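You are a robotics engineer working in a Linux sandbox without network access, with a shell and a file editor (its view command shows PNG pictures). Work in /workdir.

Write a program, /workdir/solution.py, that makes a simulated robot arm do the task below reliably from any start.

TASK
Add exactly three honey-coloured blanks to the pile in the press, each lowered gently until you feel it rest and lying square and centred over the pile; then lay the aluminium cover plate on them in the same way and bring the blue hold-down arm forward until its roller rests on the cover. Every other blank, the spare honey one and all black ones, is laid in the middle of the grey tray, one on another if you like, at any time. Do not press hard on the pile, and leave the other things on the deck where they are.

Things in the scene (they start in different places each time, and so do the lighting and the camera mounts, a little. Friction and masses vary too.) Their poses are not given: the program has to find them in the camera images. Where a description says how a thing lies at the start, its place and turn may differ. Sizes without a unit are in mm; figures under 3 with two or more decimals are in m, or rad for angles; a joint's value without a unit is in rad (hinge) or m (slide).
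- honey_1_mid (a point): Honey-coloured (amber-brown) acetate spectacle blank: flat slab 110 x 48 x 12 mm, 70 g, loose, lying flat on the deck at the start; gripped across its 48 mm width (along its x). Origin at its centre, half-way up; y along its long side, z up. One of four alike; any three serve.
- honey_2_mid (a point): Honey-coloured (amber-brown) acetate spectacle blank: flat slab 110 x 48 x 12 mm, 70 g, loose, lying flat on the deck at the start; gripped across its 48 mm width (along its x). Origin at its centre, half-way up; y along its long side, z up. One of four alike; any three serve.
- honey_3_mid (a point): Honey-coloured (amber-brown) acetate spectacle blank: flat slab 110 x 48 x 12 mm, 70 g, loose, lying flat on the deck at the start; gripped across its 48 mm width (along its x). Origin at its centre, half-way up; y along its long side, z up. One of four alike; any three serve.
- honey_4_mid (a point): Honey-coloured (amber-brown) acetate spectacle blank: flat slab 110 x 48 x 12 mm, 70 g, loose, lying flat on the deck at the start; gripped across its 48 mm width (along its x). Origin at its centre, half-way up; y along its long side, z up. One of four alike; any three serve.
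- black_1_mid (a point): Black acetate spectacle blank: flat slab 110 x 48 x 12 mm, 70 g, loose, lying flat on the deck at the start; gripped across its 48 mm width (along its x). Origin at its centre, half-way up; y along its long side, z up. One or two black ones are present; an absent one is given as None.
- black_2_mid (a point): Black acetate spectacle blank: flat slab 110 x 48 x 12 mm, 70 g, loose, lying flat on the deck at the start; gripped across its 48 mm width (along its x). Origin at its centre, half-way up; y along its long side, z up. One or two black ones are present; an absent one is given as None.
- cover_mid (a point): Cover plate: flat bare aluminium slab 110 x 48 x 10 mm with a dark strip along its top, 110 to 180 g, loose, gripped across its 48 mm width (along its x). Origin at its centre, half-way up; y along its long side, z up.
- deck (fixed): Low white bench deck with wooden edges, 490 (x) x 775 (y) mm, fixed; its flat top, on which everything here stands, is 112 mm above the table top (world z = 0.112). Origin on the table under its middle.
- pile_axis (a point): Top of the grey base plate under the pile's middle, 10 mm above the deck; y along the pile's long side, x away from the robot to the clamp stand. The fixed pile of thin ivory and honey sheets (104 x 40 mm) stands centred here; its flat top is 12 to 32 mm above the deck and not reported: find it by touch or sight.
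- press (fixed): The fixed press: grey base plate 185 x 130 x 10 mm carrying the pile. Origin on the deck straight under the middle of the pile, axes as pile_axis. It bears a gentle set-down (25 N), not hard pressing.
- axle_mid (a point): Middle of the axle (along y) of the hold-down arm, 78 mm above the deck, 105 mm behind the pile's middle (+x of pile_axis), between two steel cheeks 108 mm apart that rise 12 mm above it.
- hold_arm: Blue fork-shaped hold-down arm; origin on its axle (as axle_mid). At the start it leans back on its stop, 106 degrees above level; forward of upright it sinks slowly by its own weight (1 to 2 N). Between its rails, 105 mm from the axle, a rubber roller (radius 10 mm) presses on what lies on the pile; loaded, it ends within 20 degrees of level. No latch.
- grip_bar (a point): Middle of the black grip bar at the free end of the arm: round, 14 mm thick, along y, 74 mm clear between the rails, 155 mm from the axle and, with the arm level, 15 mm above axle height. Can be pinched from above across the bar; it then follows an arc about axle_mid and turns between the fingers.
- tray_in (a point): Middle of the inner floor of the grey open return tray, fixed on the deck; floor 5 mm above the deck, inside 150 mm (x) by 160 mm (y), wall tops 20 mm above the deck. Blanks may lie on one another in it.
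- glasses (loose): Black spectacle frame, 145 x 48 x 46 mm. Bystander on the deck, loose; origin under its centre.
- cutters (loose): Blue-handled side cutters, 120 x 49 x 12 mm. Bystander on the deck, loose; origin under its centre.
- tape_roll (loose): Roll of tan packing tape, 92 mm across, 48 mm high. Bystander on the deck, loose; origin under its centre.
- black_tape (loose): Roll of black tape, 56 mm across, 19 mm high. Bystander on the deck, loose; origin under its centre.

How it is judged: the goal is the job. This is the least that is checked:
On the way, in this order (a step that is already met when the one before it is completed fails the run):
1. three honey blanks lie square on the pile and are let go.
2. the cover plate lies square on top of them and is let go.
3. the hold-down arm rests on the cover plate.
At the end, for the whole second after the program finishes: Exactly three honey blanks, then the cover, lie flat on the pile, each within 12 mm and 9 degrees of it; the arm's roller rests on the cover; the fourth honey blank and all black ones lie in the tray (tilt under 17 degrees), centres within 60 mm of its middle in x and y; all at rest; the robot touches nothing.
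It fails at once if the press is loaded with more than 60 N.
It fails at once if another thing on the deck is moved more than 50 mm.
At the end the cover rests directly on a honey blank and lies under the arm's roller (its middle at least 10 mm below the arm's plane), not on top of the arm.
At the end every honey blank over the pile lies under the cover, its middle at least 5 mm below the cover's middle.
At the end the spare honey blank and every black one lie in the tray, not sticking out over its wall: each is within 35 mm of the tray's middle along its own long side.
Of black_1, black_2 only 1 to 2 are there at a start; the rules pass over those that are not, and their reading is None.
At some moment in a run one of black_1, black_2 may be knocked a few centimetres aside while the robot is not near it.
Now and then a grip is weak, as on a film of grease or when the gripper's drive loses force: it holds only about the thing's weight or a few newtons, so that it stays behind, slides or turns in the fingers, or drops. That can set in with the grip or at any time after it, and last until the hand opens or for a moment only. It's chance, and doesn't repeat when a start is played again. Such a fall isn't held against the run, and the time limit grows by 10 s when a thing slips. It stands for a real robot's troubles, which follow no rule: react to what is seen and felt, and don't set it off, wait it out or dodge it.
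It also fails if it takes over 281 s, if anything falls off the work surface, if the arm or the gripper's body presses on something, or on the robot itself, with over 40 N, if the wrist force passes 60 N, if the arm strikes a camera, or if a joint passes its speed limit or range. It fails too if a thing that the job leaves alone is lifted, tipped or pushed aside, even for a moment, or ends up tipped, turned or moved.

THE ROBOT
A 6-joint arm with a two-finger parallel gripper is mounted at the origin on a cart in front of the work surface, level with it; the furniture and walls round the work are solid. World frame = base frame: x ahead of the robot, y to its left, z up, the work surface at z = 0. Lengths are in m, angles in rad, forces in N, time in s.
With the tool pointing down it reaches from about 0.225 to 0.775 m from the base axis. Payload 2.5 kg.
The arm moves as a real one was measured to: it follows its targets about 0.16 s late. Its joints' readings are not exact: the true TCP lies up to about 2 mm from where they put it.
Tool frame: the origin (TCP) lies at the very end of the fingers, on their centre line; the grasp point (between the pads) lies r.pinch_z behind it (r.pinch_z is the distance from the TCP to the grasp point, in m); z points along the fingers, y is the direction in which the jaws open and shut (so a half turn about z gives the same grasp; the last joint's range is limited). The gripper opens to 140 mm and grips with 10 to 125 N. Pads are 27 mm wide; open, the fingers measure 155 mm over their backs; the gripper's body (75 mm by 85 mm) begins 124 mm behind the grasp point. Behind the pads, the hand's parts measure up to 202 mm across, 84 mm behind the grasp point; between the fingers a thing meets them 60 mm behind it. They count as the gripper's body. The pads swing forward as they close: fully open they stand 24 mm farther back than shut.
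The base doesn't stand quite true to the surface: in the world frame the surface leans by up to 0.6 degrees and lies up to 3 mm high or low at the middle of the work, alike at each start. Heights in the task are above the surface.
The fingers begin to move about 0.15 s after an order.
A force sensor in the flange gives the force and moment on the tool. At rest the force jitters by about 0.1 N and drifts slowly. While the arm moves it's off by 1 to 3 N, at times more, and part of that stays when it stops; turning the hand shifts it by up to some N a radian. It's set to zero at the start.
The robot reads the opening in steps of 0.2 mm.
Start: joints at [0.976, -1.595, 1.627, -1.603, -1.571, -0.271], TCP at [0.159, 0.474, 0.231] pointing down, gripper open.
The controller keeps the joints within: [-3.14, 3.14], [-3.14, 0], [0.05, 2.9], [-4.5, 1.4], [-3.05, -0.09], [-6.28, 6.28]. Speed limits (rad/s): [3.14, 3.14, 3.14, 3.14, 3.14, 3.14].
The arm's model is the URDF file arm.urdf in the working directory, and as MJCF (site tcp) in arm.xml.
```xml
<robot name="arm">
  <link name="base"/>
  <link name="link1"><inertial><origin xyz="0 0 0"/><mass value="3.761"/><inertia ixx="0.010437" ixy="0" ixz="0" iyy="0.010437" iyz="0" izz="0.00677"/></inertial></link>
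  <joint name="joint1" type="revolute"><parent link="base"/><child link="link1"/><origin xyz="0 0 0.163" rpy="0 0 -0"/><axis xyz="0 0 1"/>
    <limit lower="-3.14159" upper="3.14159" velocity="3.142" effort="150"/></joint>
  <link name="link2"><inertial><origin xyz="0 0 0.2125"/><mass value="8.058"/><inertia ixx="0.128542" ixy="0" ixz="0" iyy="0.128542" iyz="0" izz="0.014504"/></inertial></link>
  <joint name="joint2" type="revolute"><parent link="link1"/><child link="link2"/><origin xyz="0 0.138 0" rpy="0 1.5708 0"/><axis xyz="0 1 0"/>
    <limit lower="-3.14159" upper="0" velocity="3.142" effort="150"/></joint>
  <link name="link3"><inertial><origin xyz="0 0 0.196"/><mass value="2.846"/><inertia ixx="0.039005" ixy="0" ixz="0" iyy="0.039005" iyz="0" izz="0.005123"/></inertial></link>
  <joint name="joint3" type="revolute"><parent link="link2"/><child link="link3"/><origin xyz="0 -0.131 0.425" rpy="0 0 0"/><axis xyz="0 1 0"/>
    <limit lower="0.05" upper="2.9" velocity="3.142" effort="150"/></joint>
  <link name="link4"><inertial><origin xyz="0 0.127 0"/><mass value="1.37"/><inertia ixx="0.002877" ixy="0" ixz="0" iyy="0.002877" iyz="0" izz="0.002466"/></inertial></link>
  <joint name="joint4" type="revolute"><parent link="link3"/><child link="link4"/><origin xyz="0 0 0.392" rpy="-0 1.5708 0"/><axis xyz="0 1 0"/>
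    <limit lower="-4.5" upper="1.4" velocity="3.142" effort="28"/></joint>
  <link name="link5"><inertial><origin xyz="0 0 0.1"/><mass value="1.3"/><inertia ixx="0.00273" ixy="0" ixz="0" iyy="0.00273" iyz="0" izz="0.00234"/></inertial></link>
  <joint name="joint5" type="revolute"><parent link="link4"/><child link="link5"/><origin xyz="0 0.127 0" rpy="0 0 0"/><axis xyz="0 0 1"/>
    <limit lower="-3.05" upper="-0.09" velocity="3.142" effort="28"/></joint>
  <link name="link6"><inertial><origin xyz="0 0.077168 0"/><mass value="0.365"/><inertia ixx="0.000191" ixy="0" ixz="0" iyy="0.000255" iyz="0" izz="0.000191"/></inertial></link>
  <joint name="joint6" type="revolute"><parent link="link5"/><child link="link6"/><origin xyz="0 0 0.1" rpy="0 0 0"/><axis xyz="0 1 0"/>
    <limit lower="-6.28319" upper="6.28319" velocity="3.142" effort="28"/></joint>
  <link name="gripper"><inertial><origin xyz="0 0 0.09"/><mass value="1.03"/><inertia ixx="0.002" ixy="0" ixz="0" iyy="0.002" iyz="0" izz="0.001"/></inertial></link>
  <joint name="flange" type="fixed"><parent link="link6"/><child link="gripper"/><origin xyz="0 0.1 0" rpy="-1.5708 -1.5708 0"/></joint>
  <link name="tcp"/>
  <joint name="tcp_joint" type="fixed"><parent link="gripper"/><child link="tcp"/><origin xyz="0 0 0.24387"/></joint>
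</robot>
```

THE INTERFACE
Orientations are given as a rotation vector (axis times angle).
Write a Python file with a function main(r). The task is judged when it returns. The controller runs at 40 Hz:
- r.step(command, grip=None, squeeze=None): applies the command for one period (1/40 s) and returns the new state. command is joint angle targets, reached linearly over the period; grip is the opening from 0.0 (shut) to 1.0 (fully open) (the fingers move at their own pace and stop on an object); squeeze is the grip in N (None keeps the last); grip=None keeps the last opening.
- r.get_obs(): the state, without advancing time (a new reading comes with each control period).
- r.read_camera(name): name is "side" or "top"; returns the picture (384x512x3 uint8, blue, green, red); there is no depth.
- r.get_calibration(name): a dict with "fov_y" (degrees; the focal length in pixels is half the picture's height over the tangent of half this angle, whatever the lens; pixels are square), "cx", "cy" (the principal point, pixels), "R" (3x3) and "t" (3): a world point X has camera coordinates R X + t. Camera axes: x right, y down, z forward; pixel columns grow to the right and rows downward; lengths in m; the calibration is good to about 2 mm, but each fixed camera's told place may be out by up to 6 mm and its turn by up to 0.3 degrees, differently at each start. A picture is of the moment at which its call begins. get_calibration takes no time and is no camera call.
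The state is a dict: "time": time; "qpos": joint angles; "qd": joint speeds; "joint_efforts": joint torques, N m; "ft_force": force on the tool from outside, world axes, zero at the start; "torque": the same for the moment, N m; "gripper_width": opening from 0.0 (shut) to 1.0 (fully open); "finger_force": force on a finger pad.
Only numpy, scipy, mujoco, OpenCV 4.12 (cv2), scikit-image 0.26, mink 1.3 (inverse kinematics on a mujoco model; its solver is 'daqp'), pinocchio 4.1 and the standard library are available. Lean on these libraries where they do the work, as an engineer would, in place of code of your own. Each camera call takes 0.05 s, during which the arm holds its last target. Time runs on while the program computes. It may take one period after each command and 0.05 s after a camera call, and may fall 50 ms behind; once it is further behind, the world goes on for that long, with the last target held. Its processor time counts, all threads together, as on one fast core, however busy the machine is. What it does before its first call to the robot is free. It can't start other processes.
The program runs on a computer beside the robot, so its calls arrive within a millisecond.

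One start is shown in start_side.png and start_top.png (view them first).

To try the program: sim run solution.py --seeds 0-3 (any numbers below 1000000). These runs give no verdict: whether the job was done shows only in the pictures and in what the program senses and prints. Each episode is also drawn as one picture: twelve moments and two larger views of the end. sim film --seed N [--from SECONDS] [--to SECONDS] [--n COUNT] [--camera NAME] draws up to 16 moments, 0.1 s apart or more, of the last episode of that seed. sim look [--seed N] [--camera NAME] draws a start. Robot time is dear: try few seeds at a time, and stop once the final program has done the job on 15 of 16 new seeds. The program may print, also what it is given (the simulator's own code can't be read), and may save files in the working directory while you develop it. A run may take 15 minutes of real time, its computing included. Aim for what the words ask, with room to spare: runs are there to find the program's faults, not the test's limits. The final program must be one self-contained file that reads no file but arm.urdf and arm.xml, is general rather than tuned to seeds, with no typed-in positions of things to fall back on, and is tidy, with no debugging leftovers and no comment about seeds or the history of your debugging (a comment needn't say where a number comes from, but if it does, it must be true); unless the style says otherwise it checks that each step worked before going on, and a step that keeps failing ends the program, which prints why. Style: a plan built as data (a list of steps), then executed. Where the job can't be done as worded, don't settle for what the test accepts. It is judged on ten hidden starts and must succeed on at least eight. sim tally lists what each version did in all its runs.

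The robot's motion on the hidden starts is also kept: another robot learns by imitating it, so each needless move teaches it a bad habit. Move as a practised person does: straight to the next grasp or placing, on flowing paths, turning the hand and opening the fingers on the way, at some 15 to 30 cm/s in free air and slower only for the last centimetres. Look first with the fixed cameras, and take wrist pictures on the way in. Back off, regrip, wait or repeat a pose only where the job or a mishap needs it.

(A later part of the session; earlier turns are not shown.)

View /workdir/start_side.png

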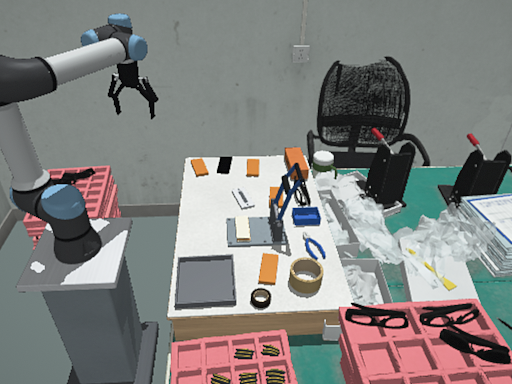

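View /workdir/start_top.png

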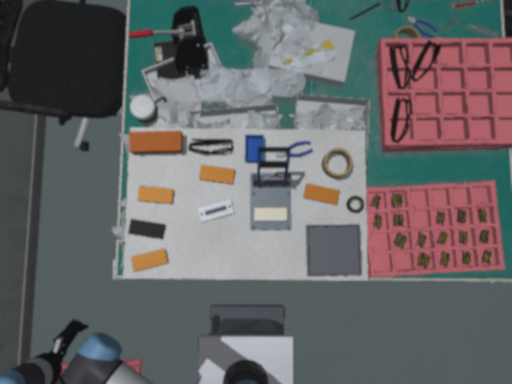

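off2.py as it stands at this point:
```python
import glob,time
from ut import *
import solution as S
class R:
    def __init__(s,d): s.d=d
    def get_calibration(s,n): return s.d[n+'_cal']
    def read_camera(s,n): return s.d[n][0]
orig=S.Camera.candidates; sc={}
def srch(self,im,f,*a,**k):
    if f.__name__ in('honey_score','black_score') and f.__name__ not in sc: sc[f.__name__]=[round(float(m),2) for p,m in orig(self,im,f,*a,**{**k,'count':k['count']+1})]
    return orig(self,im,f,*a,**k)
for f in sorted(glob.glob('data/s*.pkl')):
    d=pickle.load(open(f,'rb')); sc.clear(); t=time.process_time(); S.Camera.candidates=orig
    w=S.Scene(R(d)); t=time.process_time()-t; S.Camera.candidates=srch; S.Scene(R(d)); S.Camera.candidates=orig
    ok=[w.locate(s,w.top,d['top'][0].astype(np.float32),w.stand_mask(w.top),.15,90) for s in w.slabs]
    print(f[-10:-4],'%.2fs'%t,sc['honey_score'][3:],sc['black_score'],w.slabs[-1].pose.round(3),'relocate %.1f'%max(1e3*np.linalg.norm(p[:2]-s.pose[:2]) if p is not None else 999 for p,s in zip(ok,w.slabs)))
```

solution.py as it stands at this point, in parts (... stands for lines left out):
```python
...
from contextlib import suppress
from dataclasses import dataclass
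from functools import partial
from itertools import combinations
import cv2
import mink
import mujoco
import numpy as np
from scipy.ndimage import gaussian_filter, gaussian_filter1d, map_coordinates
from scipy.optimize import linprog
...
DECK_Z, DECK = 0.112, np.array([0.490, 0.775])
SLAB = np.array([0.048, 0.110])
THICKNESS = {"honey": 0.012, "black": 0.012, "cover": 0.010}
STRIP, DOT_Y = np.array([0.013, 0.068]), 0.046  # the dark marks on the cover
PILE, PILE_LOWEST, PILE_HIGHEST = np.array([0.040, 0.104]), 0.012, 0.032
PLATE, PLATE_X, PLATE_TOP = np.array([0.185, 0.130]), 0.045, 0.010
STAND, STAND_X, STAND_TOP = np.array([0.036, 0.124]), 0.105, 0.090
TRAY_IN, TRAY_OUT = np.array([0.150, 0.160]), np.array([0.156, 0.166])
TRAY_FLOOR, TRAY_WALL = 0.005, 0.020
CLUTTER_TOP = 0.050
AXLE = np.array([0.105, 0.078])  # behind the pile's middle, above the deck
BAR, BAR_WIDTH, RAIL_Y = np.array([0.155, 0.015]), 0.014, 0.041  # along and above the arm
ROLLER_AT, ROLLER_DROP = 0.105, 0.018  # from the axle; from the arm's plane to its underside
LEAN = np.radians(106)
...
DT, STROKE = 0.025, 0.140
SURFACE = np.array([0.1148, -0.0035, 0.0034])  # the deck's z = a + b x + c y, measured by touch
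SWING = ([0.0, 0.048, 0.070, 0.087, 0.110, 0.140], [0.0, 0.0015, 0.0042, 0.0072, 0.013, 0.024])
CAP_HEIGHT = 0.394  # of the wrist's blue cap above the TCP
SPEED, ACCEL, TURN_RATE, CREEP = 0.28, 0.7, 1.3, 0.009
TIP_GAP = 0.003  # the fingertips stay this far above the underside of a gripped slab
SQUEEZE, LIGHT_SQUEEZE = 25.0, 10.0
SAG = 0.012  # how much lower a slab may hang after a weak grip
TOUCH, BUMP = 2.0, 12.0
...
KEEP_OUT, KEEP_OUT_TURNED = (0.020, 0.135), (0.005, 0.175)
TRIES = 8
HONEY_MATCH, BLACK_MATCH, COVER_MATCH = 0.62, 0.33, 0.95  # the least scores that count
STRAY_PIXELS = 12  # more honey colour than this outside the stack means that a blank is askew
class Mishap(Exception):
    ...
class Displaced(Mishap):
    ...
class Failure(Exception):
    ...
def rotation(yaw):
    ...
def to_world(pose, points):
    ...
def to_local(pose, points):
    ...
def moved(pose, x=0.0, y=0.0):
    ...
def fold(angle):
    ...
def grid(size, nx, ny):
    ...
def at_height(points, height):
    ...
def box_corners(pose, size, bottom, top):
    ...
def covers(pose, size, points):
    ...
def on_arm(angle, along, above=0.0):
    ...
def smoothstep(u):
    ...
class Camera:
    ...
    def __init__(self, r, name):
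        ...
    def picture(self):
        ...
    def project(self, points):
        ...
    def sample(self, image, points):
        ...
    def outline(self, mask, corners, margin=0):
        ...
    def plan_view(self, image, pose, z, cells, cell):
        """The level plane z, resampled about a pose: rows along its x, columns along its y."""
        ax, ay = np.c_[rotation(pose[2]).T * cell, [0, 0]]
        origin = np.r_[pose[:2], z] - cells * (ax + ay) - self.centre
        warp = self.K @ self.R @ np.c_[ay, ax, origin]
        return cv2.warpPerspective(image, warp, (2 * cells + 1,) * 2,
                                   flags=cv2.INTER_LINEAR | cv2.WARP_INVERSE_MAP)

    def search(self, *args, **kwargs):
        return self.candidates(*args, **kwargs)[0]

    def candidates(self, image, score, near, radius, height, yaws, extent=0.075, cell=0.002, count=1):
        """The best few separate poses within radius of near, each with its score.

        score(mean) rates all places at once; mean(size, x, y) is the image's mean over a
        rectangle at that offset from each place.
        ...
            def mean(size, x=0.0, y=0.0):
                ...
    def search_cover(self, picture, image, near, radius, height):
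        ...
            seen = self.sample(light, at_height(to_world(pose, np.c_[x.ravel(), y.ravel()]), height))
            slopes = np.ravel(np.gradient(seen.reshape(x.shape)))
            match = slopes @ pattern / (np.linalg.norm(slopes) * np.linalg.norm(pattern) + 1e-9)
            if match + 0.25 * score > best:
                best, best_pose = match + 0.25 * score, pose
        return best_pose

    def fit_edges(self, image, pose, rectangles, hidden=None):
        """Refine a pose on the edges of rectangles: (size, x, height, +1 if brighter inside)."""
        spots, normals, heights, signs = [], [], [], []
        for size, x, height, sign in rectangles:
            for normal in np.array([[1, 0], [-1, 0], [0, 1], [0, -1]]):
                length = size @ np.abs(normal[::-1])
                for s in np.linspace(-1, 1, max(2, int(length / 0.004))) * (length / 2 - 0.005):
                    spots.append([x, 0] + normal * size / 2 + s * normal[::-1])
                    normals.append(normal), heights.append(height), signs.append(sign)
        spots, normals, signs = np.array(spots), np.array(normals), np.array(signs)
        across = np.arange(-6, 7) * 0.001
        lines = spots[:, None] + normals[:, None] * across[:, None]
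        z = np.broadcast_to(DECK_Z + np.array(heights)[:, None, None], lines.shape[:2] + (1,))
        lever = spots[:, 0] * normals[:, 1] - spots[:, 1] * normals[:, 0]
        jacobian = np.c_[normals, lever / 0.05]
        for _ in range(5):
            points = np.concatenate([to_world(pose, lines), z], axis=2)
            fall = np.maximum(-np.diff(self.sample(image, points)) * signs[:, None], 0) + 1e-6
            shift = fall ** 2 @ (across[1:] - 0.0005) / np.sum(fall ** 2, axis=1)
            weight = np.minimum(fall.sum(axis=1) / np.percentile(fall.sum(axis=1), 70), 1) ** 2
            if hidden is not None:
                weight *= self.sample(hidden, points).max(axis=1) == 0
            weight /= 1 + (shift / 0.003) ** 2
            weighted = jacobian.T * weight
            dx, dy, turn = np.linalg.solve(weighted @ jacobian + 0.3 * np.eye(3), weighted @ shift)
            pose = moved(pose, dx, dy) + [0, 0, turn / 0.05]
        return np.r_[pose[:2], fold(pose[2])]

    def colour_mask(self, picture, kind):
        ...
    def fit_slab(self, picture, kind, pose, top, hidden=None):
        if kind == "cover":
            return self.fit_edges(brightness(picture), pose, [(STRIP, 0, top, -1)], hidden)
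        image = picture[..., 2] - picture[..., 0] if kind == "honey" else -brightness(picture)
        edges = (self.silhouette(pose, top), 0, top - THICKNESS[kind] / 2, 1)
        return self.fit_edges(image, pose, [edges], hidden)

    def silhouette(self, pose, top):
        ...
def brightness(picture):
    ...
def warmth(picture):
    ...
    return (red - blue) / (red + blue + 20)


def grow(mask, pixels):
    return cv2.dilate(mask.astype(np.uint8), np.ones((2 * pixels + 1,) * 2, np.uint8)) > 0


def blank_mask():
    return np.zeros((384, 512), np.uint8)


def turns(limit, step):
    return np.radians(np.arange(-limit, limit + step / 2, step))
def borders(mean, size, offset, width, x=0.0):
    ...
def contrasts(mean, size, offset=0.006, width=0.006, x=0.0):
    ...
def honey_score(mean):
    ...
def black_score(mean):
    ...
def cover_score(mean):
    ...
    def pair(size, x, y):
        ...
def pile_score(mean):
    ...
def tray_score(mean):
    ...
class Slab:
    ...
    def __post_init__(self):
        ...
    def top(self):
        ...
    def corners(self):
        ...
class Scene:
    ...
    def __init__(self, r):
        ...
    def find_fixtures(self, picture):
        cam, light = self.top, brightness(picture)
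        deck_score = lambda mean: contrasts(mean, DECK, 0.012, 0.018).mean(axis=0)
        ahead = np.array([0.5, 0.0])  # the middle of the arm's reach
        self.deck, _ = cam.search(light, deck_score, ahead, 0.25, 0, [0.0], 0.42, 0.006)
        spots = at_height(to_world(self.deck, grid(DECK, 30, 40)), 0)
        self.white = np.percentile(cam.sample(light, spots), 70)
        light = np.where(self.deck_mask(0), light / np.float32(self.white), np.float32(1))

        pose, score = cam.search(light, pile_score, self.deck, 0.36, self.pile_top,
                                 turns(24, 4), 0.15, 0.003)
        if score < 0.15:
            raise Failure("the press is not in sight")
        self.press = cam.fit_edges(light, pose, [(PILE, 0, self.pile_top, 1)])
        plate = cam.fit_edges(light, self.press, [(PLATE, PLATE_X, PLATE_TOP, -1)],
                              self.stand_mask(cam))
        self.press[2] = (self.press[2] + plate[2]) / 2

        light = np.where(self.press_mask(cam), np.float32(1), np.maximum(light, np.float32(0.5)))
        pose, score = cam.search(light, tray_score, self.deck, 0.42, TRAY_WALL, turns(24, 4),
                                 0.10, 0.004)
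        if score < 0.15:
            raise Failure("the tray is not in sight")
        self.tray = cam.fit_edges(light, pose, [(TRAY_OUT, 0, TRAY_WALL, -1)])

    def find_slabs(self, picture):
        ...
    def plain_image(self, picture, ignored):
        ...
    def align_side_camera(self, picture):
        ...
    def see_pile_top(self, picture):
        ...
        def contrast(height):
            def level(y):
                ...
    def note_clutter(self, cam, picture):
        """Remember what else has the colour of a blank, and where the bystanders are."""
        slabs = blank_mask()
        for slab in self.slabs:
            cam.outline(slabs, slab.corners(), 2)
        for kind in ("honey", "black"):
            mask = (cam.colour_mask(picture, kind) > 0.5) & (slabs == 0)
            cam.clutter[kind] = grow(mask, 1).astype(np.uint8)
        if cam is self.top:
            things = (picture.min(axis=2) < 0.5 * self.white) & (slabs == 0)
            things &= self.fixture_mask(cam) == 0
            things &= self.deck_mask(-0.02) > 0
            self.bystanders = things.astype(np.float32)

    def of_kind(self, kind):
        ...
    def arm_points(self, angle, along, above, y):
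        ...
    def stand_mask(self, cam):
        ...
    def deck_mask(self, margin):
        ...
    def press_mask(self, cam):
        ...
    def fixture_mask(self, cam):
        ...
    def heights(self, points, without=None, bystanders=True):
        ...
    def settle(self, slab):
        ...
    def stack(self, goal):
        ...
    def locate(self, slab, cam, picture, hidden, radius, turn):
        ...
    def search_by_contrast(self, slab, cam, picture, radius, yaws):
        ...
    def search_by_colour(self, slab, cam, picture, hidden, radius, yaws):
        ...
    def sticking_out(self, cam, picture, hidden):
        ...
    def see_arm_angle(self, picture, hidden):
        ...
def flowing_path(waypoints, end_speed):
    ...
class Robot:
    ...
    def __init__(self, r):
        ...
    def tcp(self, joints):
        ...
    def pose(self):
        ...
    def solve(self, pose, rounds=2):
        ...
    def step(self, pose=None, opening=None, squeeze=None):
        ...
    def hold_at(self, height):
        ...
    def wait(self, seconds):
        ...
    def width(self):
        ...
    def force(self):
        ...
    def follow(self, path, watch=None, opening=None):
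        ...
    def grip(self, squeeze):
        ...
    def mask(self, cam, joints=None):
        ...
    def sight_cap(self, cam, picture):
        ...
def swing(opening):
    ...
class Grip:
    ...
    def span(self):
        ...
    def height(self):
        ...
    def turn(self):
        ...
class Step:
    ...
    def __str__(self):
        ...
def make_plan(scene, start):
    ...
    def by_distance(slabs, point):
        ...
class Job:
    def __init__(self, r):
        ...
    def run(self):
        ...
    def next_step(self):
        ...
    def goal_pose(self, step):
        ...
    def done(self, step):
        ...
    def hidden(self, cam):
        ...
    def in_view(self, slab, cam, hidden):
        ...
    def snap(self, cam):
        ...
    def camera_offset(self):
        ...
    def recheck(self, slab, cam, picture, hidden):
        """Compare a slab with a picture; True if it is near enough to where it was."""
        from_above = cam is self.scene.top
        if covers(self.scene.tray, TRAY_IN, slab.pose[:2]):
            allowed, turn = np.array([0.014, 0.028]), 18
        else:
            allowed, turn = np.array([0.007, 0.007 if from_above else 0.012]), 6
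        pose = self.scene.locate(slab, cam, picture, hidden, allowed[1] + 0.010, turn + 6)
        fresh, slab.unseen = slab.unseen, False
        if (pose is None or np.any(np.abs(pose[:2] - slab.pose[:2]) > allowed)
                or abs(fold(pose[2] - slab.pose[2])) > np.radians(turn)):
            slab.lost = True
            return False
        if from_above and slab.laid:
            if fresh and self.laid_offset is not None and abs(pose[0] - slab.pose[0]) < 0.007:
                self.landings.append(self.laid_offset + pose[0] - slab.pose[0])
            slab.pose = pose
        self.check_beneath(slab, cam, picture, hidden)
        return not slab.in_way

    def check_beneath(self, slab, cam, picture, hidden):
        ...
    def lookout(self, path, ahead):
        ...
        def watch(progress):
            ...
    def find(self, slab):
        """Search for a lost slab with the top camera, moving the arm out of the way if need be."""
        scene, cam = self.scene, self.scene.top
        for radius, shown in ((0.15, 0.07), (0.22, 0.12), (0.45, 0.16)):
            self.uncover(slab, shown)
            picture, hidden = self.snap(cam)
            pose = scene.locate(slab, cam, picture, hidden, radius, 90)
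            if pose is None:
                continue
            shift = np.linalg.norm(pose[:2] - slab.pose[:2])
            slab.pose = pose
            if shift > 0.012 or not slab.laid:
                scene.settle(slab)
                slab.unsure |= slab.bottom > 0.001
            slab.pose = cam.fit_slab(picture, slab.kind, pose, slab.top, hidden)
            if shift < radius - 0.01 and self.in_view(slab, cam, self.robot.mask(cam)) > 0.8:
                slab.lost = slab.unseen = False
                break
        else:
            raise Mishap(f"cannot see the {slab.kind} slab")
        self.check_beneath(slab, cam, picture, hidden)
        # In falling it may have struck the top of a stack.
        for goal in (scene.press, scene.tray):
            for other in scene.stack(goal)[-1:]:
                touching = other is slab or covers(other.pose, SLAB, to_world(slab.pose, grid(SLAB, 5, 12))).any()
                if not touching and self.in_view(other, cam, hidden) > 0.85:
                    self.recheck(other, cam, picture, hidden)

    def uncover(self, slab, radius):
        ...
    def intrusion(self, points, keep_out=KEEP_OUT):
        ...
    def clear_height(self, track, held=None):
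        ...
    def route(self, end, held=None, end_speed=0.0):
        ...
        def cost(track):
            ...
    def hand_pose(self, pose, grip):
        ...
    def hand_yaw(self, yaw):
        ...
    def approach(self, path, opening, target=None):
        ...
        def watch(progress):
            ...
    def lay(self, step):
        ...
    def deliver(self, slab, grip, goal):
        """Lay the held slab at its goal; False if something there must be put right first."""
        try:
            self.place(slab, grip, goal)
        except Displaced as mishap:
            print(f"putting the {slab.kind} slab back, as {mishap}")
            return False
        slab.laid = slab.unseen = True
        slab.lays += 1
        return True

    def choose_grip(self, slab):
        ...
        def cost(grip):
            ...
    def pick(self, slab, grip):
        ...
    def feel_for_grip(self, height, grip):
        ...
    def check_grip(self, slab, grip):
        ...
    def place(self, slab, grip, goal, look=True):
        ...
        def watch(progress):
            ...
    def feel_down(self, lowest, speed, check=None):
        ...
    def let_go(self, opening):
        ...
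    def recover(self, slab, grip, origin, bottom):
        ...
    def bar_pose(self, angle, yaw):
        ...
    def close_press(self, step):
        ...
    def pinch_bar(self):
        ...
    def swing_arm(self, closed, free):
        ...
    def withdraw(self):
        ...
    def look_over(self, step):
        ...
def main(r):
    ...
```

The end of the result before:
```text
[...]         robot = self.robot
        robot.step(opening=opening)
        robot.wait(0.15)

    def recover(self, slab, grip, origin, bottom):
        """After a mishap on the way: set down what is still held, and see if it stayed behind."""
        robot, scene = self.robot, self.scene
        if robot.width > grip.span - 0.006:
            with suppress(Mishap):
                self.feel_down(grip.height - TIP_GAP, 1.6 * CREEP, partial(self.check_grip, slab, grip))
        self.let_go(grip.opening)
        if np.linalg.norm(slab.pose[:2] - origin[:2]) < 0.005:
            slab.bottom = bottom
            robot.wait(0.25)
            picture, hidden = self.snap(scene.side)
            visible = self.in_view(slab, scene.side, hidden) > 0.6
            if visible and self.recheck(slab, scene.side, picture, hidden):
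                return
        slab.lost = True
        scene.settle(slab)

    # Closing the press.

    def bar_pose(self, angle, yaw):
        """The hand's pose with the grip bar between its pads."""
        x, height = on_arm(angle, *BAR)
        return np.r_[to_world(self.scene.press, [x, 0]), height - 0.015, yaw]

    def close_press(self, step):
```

```bash
cd /workdir; python3 - <<'E'
s=open('solution.py').read()
def rep(a,b):
    global s
    assert s.count(a)==1,(s.count(a),a); s=s.replace(a,b)
def between(a,b,new):
    global s
    i=s.index(a); j=s.index(b,i); s=s[:i]+new+s[j:]
rep('''        return not slab.in_way
''','''        return not slab.laid or all(self.done(step) for step in self.plan if step.slab is slab)
''')
rep('''        slab.laid = slab.unseen = True
''','''        for covered in self.scene.stack(goal):
            covered.unseen = False
        slab.laid = slab.unseen = True
''')
rep('''                touching = other is slab or covers(other.pose, SLAB, to_world(slab.pose, grid(SLAB, 5, 12))).any()
''','''                touching = covers(other.pose, SLAB, to_world(slab.pose, grid(SLAB, 5, 12))).any()
''')
between("    def fit_edges","        lever =",'''    def fit_edges(self, image, pose, size, height, hidden=None):
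        """Refine a pose on the edges of a rectangle that is brighter than its surroundings."""
        spots, normals = [], []
        for normal in np.array([[1, 0], [-1, 0], [0, 1], [0, -1]]):
            length = size @ np.abs(normal[::-1])
            for s in np.linspace(-1, 1, max(2, int(length / 0.004))) * (length / 2 - 0.005):
                spots.append(normal * size / 2 + s * normal[::-1])
                normals.append(normal)
        spots, normals = np.array(spots), np.array(normals)
        across = np.arange(-6, 7) * 0.001
        lines = spots[:, None] + normals[:, None] * across[:, None]
        z = np.full(lines.shape[:2] + (1,), DECK_Z + height)
''')
rep(" * signs[:, None], 0)",", 0)")
rep("self.fit_edges(brightness(picture), pose, [(STRIP, 0, top, -1)], hidden)","self.fit_edges(-brightness(picture), pose, STRIP, top, hidden)")
rep('''        edges = (self.silhouette(pose, top), 0, top - THICKNESS[kind] / 2, 1)
        return self.fit_edges(image, pose, [edges], hidden)''','''        return self.fit_edges(image, pose, self.silhouette(pose, top), top - THICKNESS[kind] / 2, hidden)''')
rep("cam.fit_edges(light, pose, [(PILE, 0, self.pile_top, 1)])","cam.fit_edges(light, pose, PILE, self.pile_top)")
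rep('''cam.fit_edges(light, self.press, [(PLATE, PLATE_X, PLATE_TOP, -1)],
                              self.stand_mask(cam))''','''cam.fit_edges(-light, moved(self.press, PLATE_X), PLATE, PLATE_TOP, self.stand_mask(cam))''')
rep("cam.fit_edges(light, pose, [(TRAY_OUT, 0, TRAY_WALL, -1)])","cam.fit_edges(-light, pose, TRAY_OUT, TRAY_WALL)")
s=s.replace("blank_mask","empty_mask")
rep('''    def search(self, *args, **kwargs):
''','''    def search(self, *args, **kwargs):
        """The best of the candidates, and its score."""
''')
rep("TRIES = 8\n","\n# The checks.\nTRIES = 8\n")
open('solution.py','w').write(s)
E
python3 off2.py | cut -c1-110 | head -8; sim run solution.py --seeds 200-207
```

```text
ata/s0 1.03s [0.79, 0.51] [1.24, 1.17, 0.01] [0.414 0.312 0.055] relocate 0.5
ata/s1 0.98s [0.84, 0.51] [1.7, 1.59, 0.14] [0.59  0.176 0.19 ] relocate 0.4
ta/s10 0.96s [0.85, 0.52] [0.9, 0.05, 0.0] [0.432 0.296 0.25 ] relocate 0.3
ta/s11 0.95s [0.86, 0.52] [1.68, 1.62, 0.15] [ 0.492  0.143 -0.237] relocate 0.6
ata/s2 0.95s [0.86, 0.51] [1.28, 1.11, 0.09] [ 0.631  0.315 -0.181] relocate 0.4
ata/s3 0.94s [0.86, 0.52] [1.04, 0.02, 0.0] [ 0.604  0.314 -0.005] relocate 0.1
ata/s4 0.90s [0.85, 0.5] [1.43, 1.24, 0.04] [ 0.614 -0.231  0.217] relocate 0.2
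ata/s5 0.98s [0.85, 0.52] [1.21, 1.19, 0.03] [ 0.63 -0.12  0.38] relocate 2.1
seed 200: ran (48.11 s, 0.98 s of it while the program computed)
  peaks (forces smoothed over 0.04 s; joint_speed as a share of its limit): {'wrist_N': 9.04, 'joint_speed': 0.38}
  printed:
    done
seed 201: ran (39.72 s, 0.94 s of it while the program computed)
  peaks (forces smoothed over 0.04 s; joint_speed as a share of its limit): {'wrist_N': 9.56, 'joint_speed': 0.42}
  printed:
    done
seed 202: ran (47.28 s, 1.01 s of it while the program computed)
  peaks (forces smoothed over 0.04 s; joint_speed as a share of its limit): {'wrist_N': 10.57, 'joint_speed': 0.35}
  printed:
    done
seed 203: ran (48.02 s, 0.94 s of it while the program computed)
  peaks (forces smoothed over 0.04 s; joint_speed as a share of its limit): {'wrist_N': 9.06, 'joint_speed': 0.4}
  printed:
    done
seed 204: ran (1.52 s, 0.12 s of it while the program computed)
  peaks (forces smoothed over 0.04 s; joint_speed as a share of its limit): {'wrist_N': 0.03, 'joint_speed': 0.0}
  printed:
    stopped: only 2 honey blanks are in sight
seed 205: ran (1.51 s, 0.11 s of it while the program computed)
  peaks (forces smoothed over 0.04 s; joint_speed as a share of its limit): {'wrist_N': 0.03, 'joint_speed': 0.0}
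  printed:
    stopped: only 1 honey blanks are in sight
seed 206: ran (50.57 s, 0.89 s of it while the program computed)
  peaks (forces smoothed over 0.04 s; joint_speed as a share of its limit): {'wrist_N': 9.02, 'joint_speed': 0.45}
  printed:
    4.5 s, lay black in the tray: it slipped from the fingers
    34.2 s, lay honey in the press: it slipped from the fingers
    done
seed 207: ran (42.58 s, 0.96 s of it while the program computed)
  peaks (forces smoothed over 0.04 s; joint_speed as a share of its limit): {'wrist_N': 9.35, 'joint_speed': 0.41}
  printed:
    done
seed 200 drawn, picture: /workdir/pics/film_68_200.png
seed 201 drawn, picture: /workdir/pics/film_68_201.png
seed 202 drawn, picture: /workdir/pics/film_68_202.png
seed 203 drawn, picture: /workdir/pics/film_68_203.png
seed 206 drawn, picture: /workdir/pics/film_68_206.png
seed 207 drawn, picture: /workdir/pics/film_68_207.png
8 run
```

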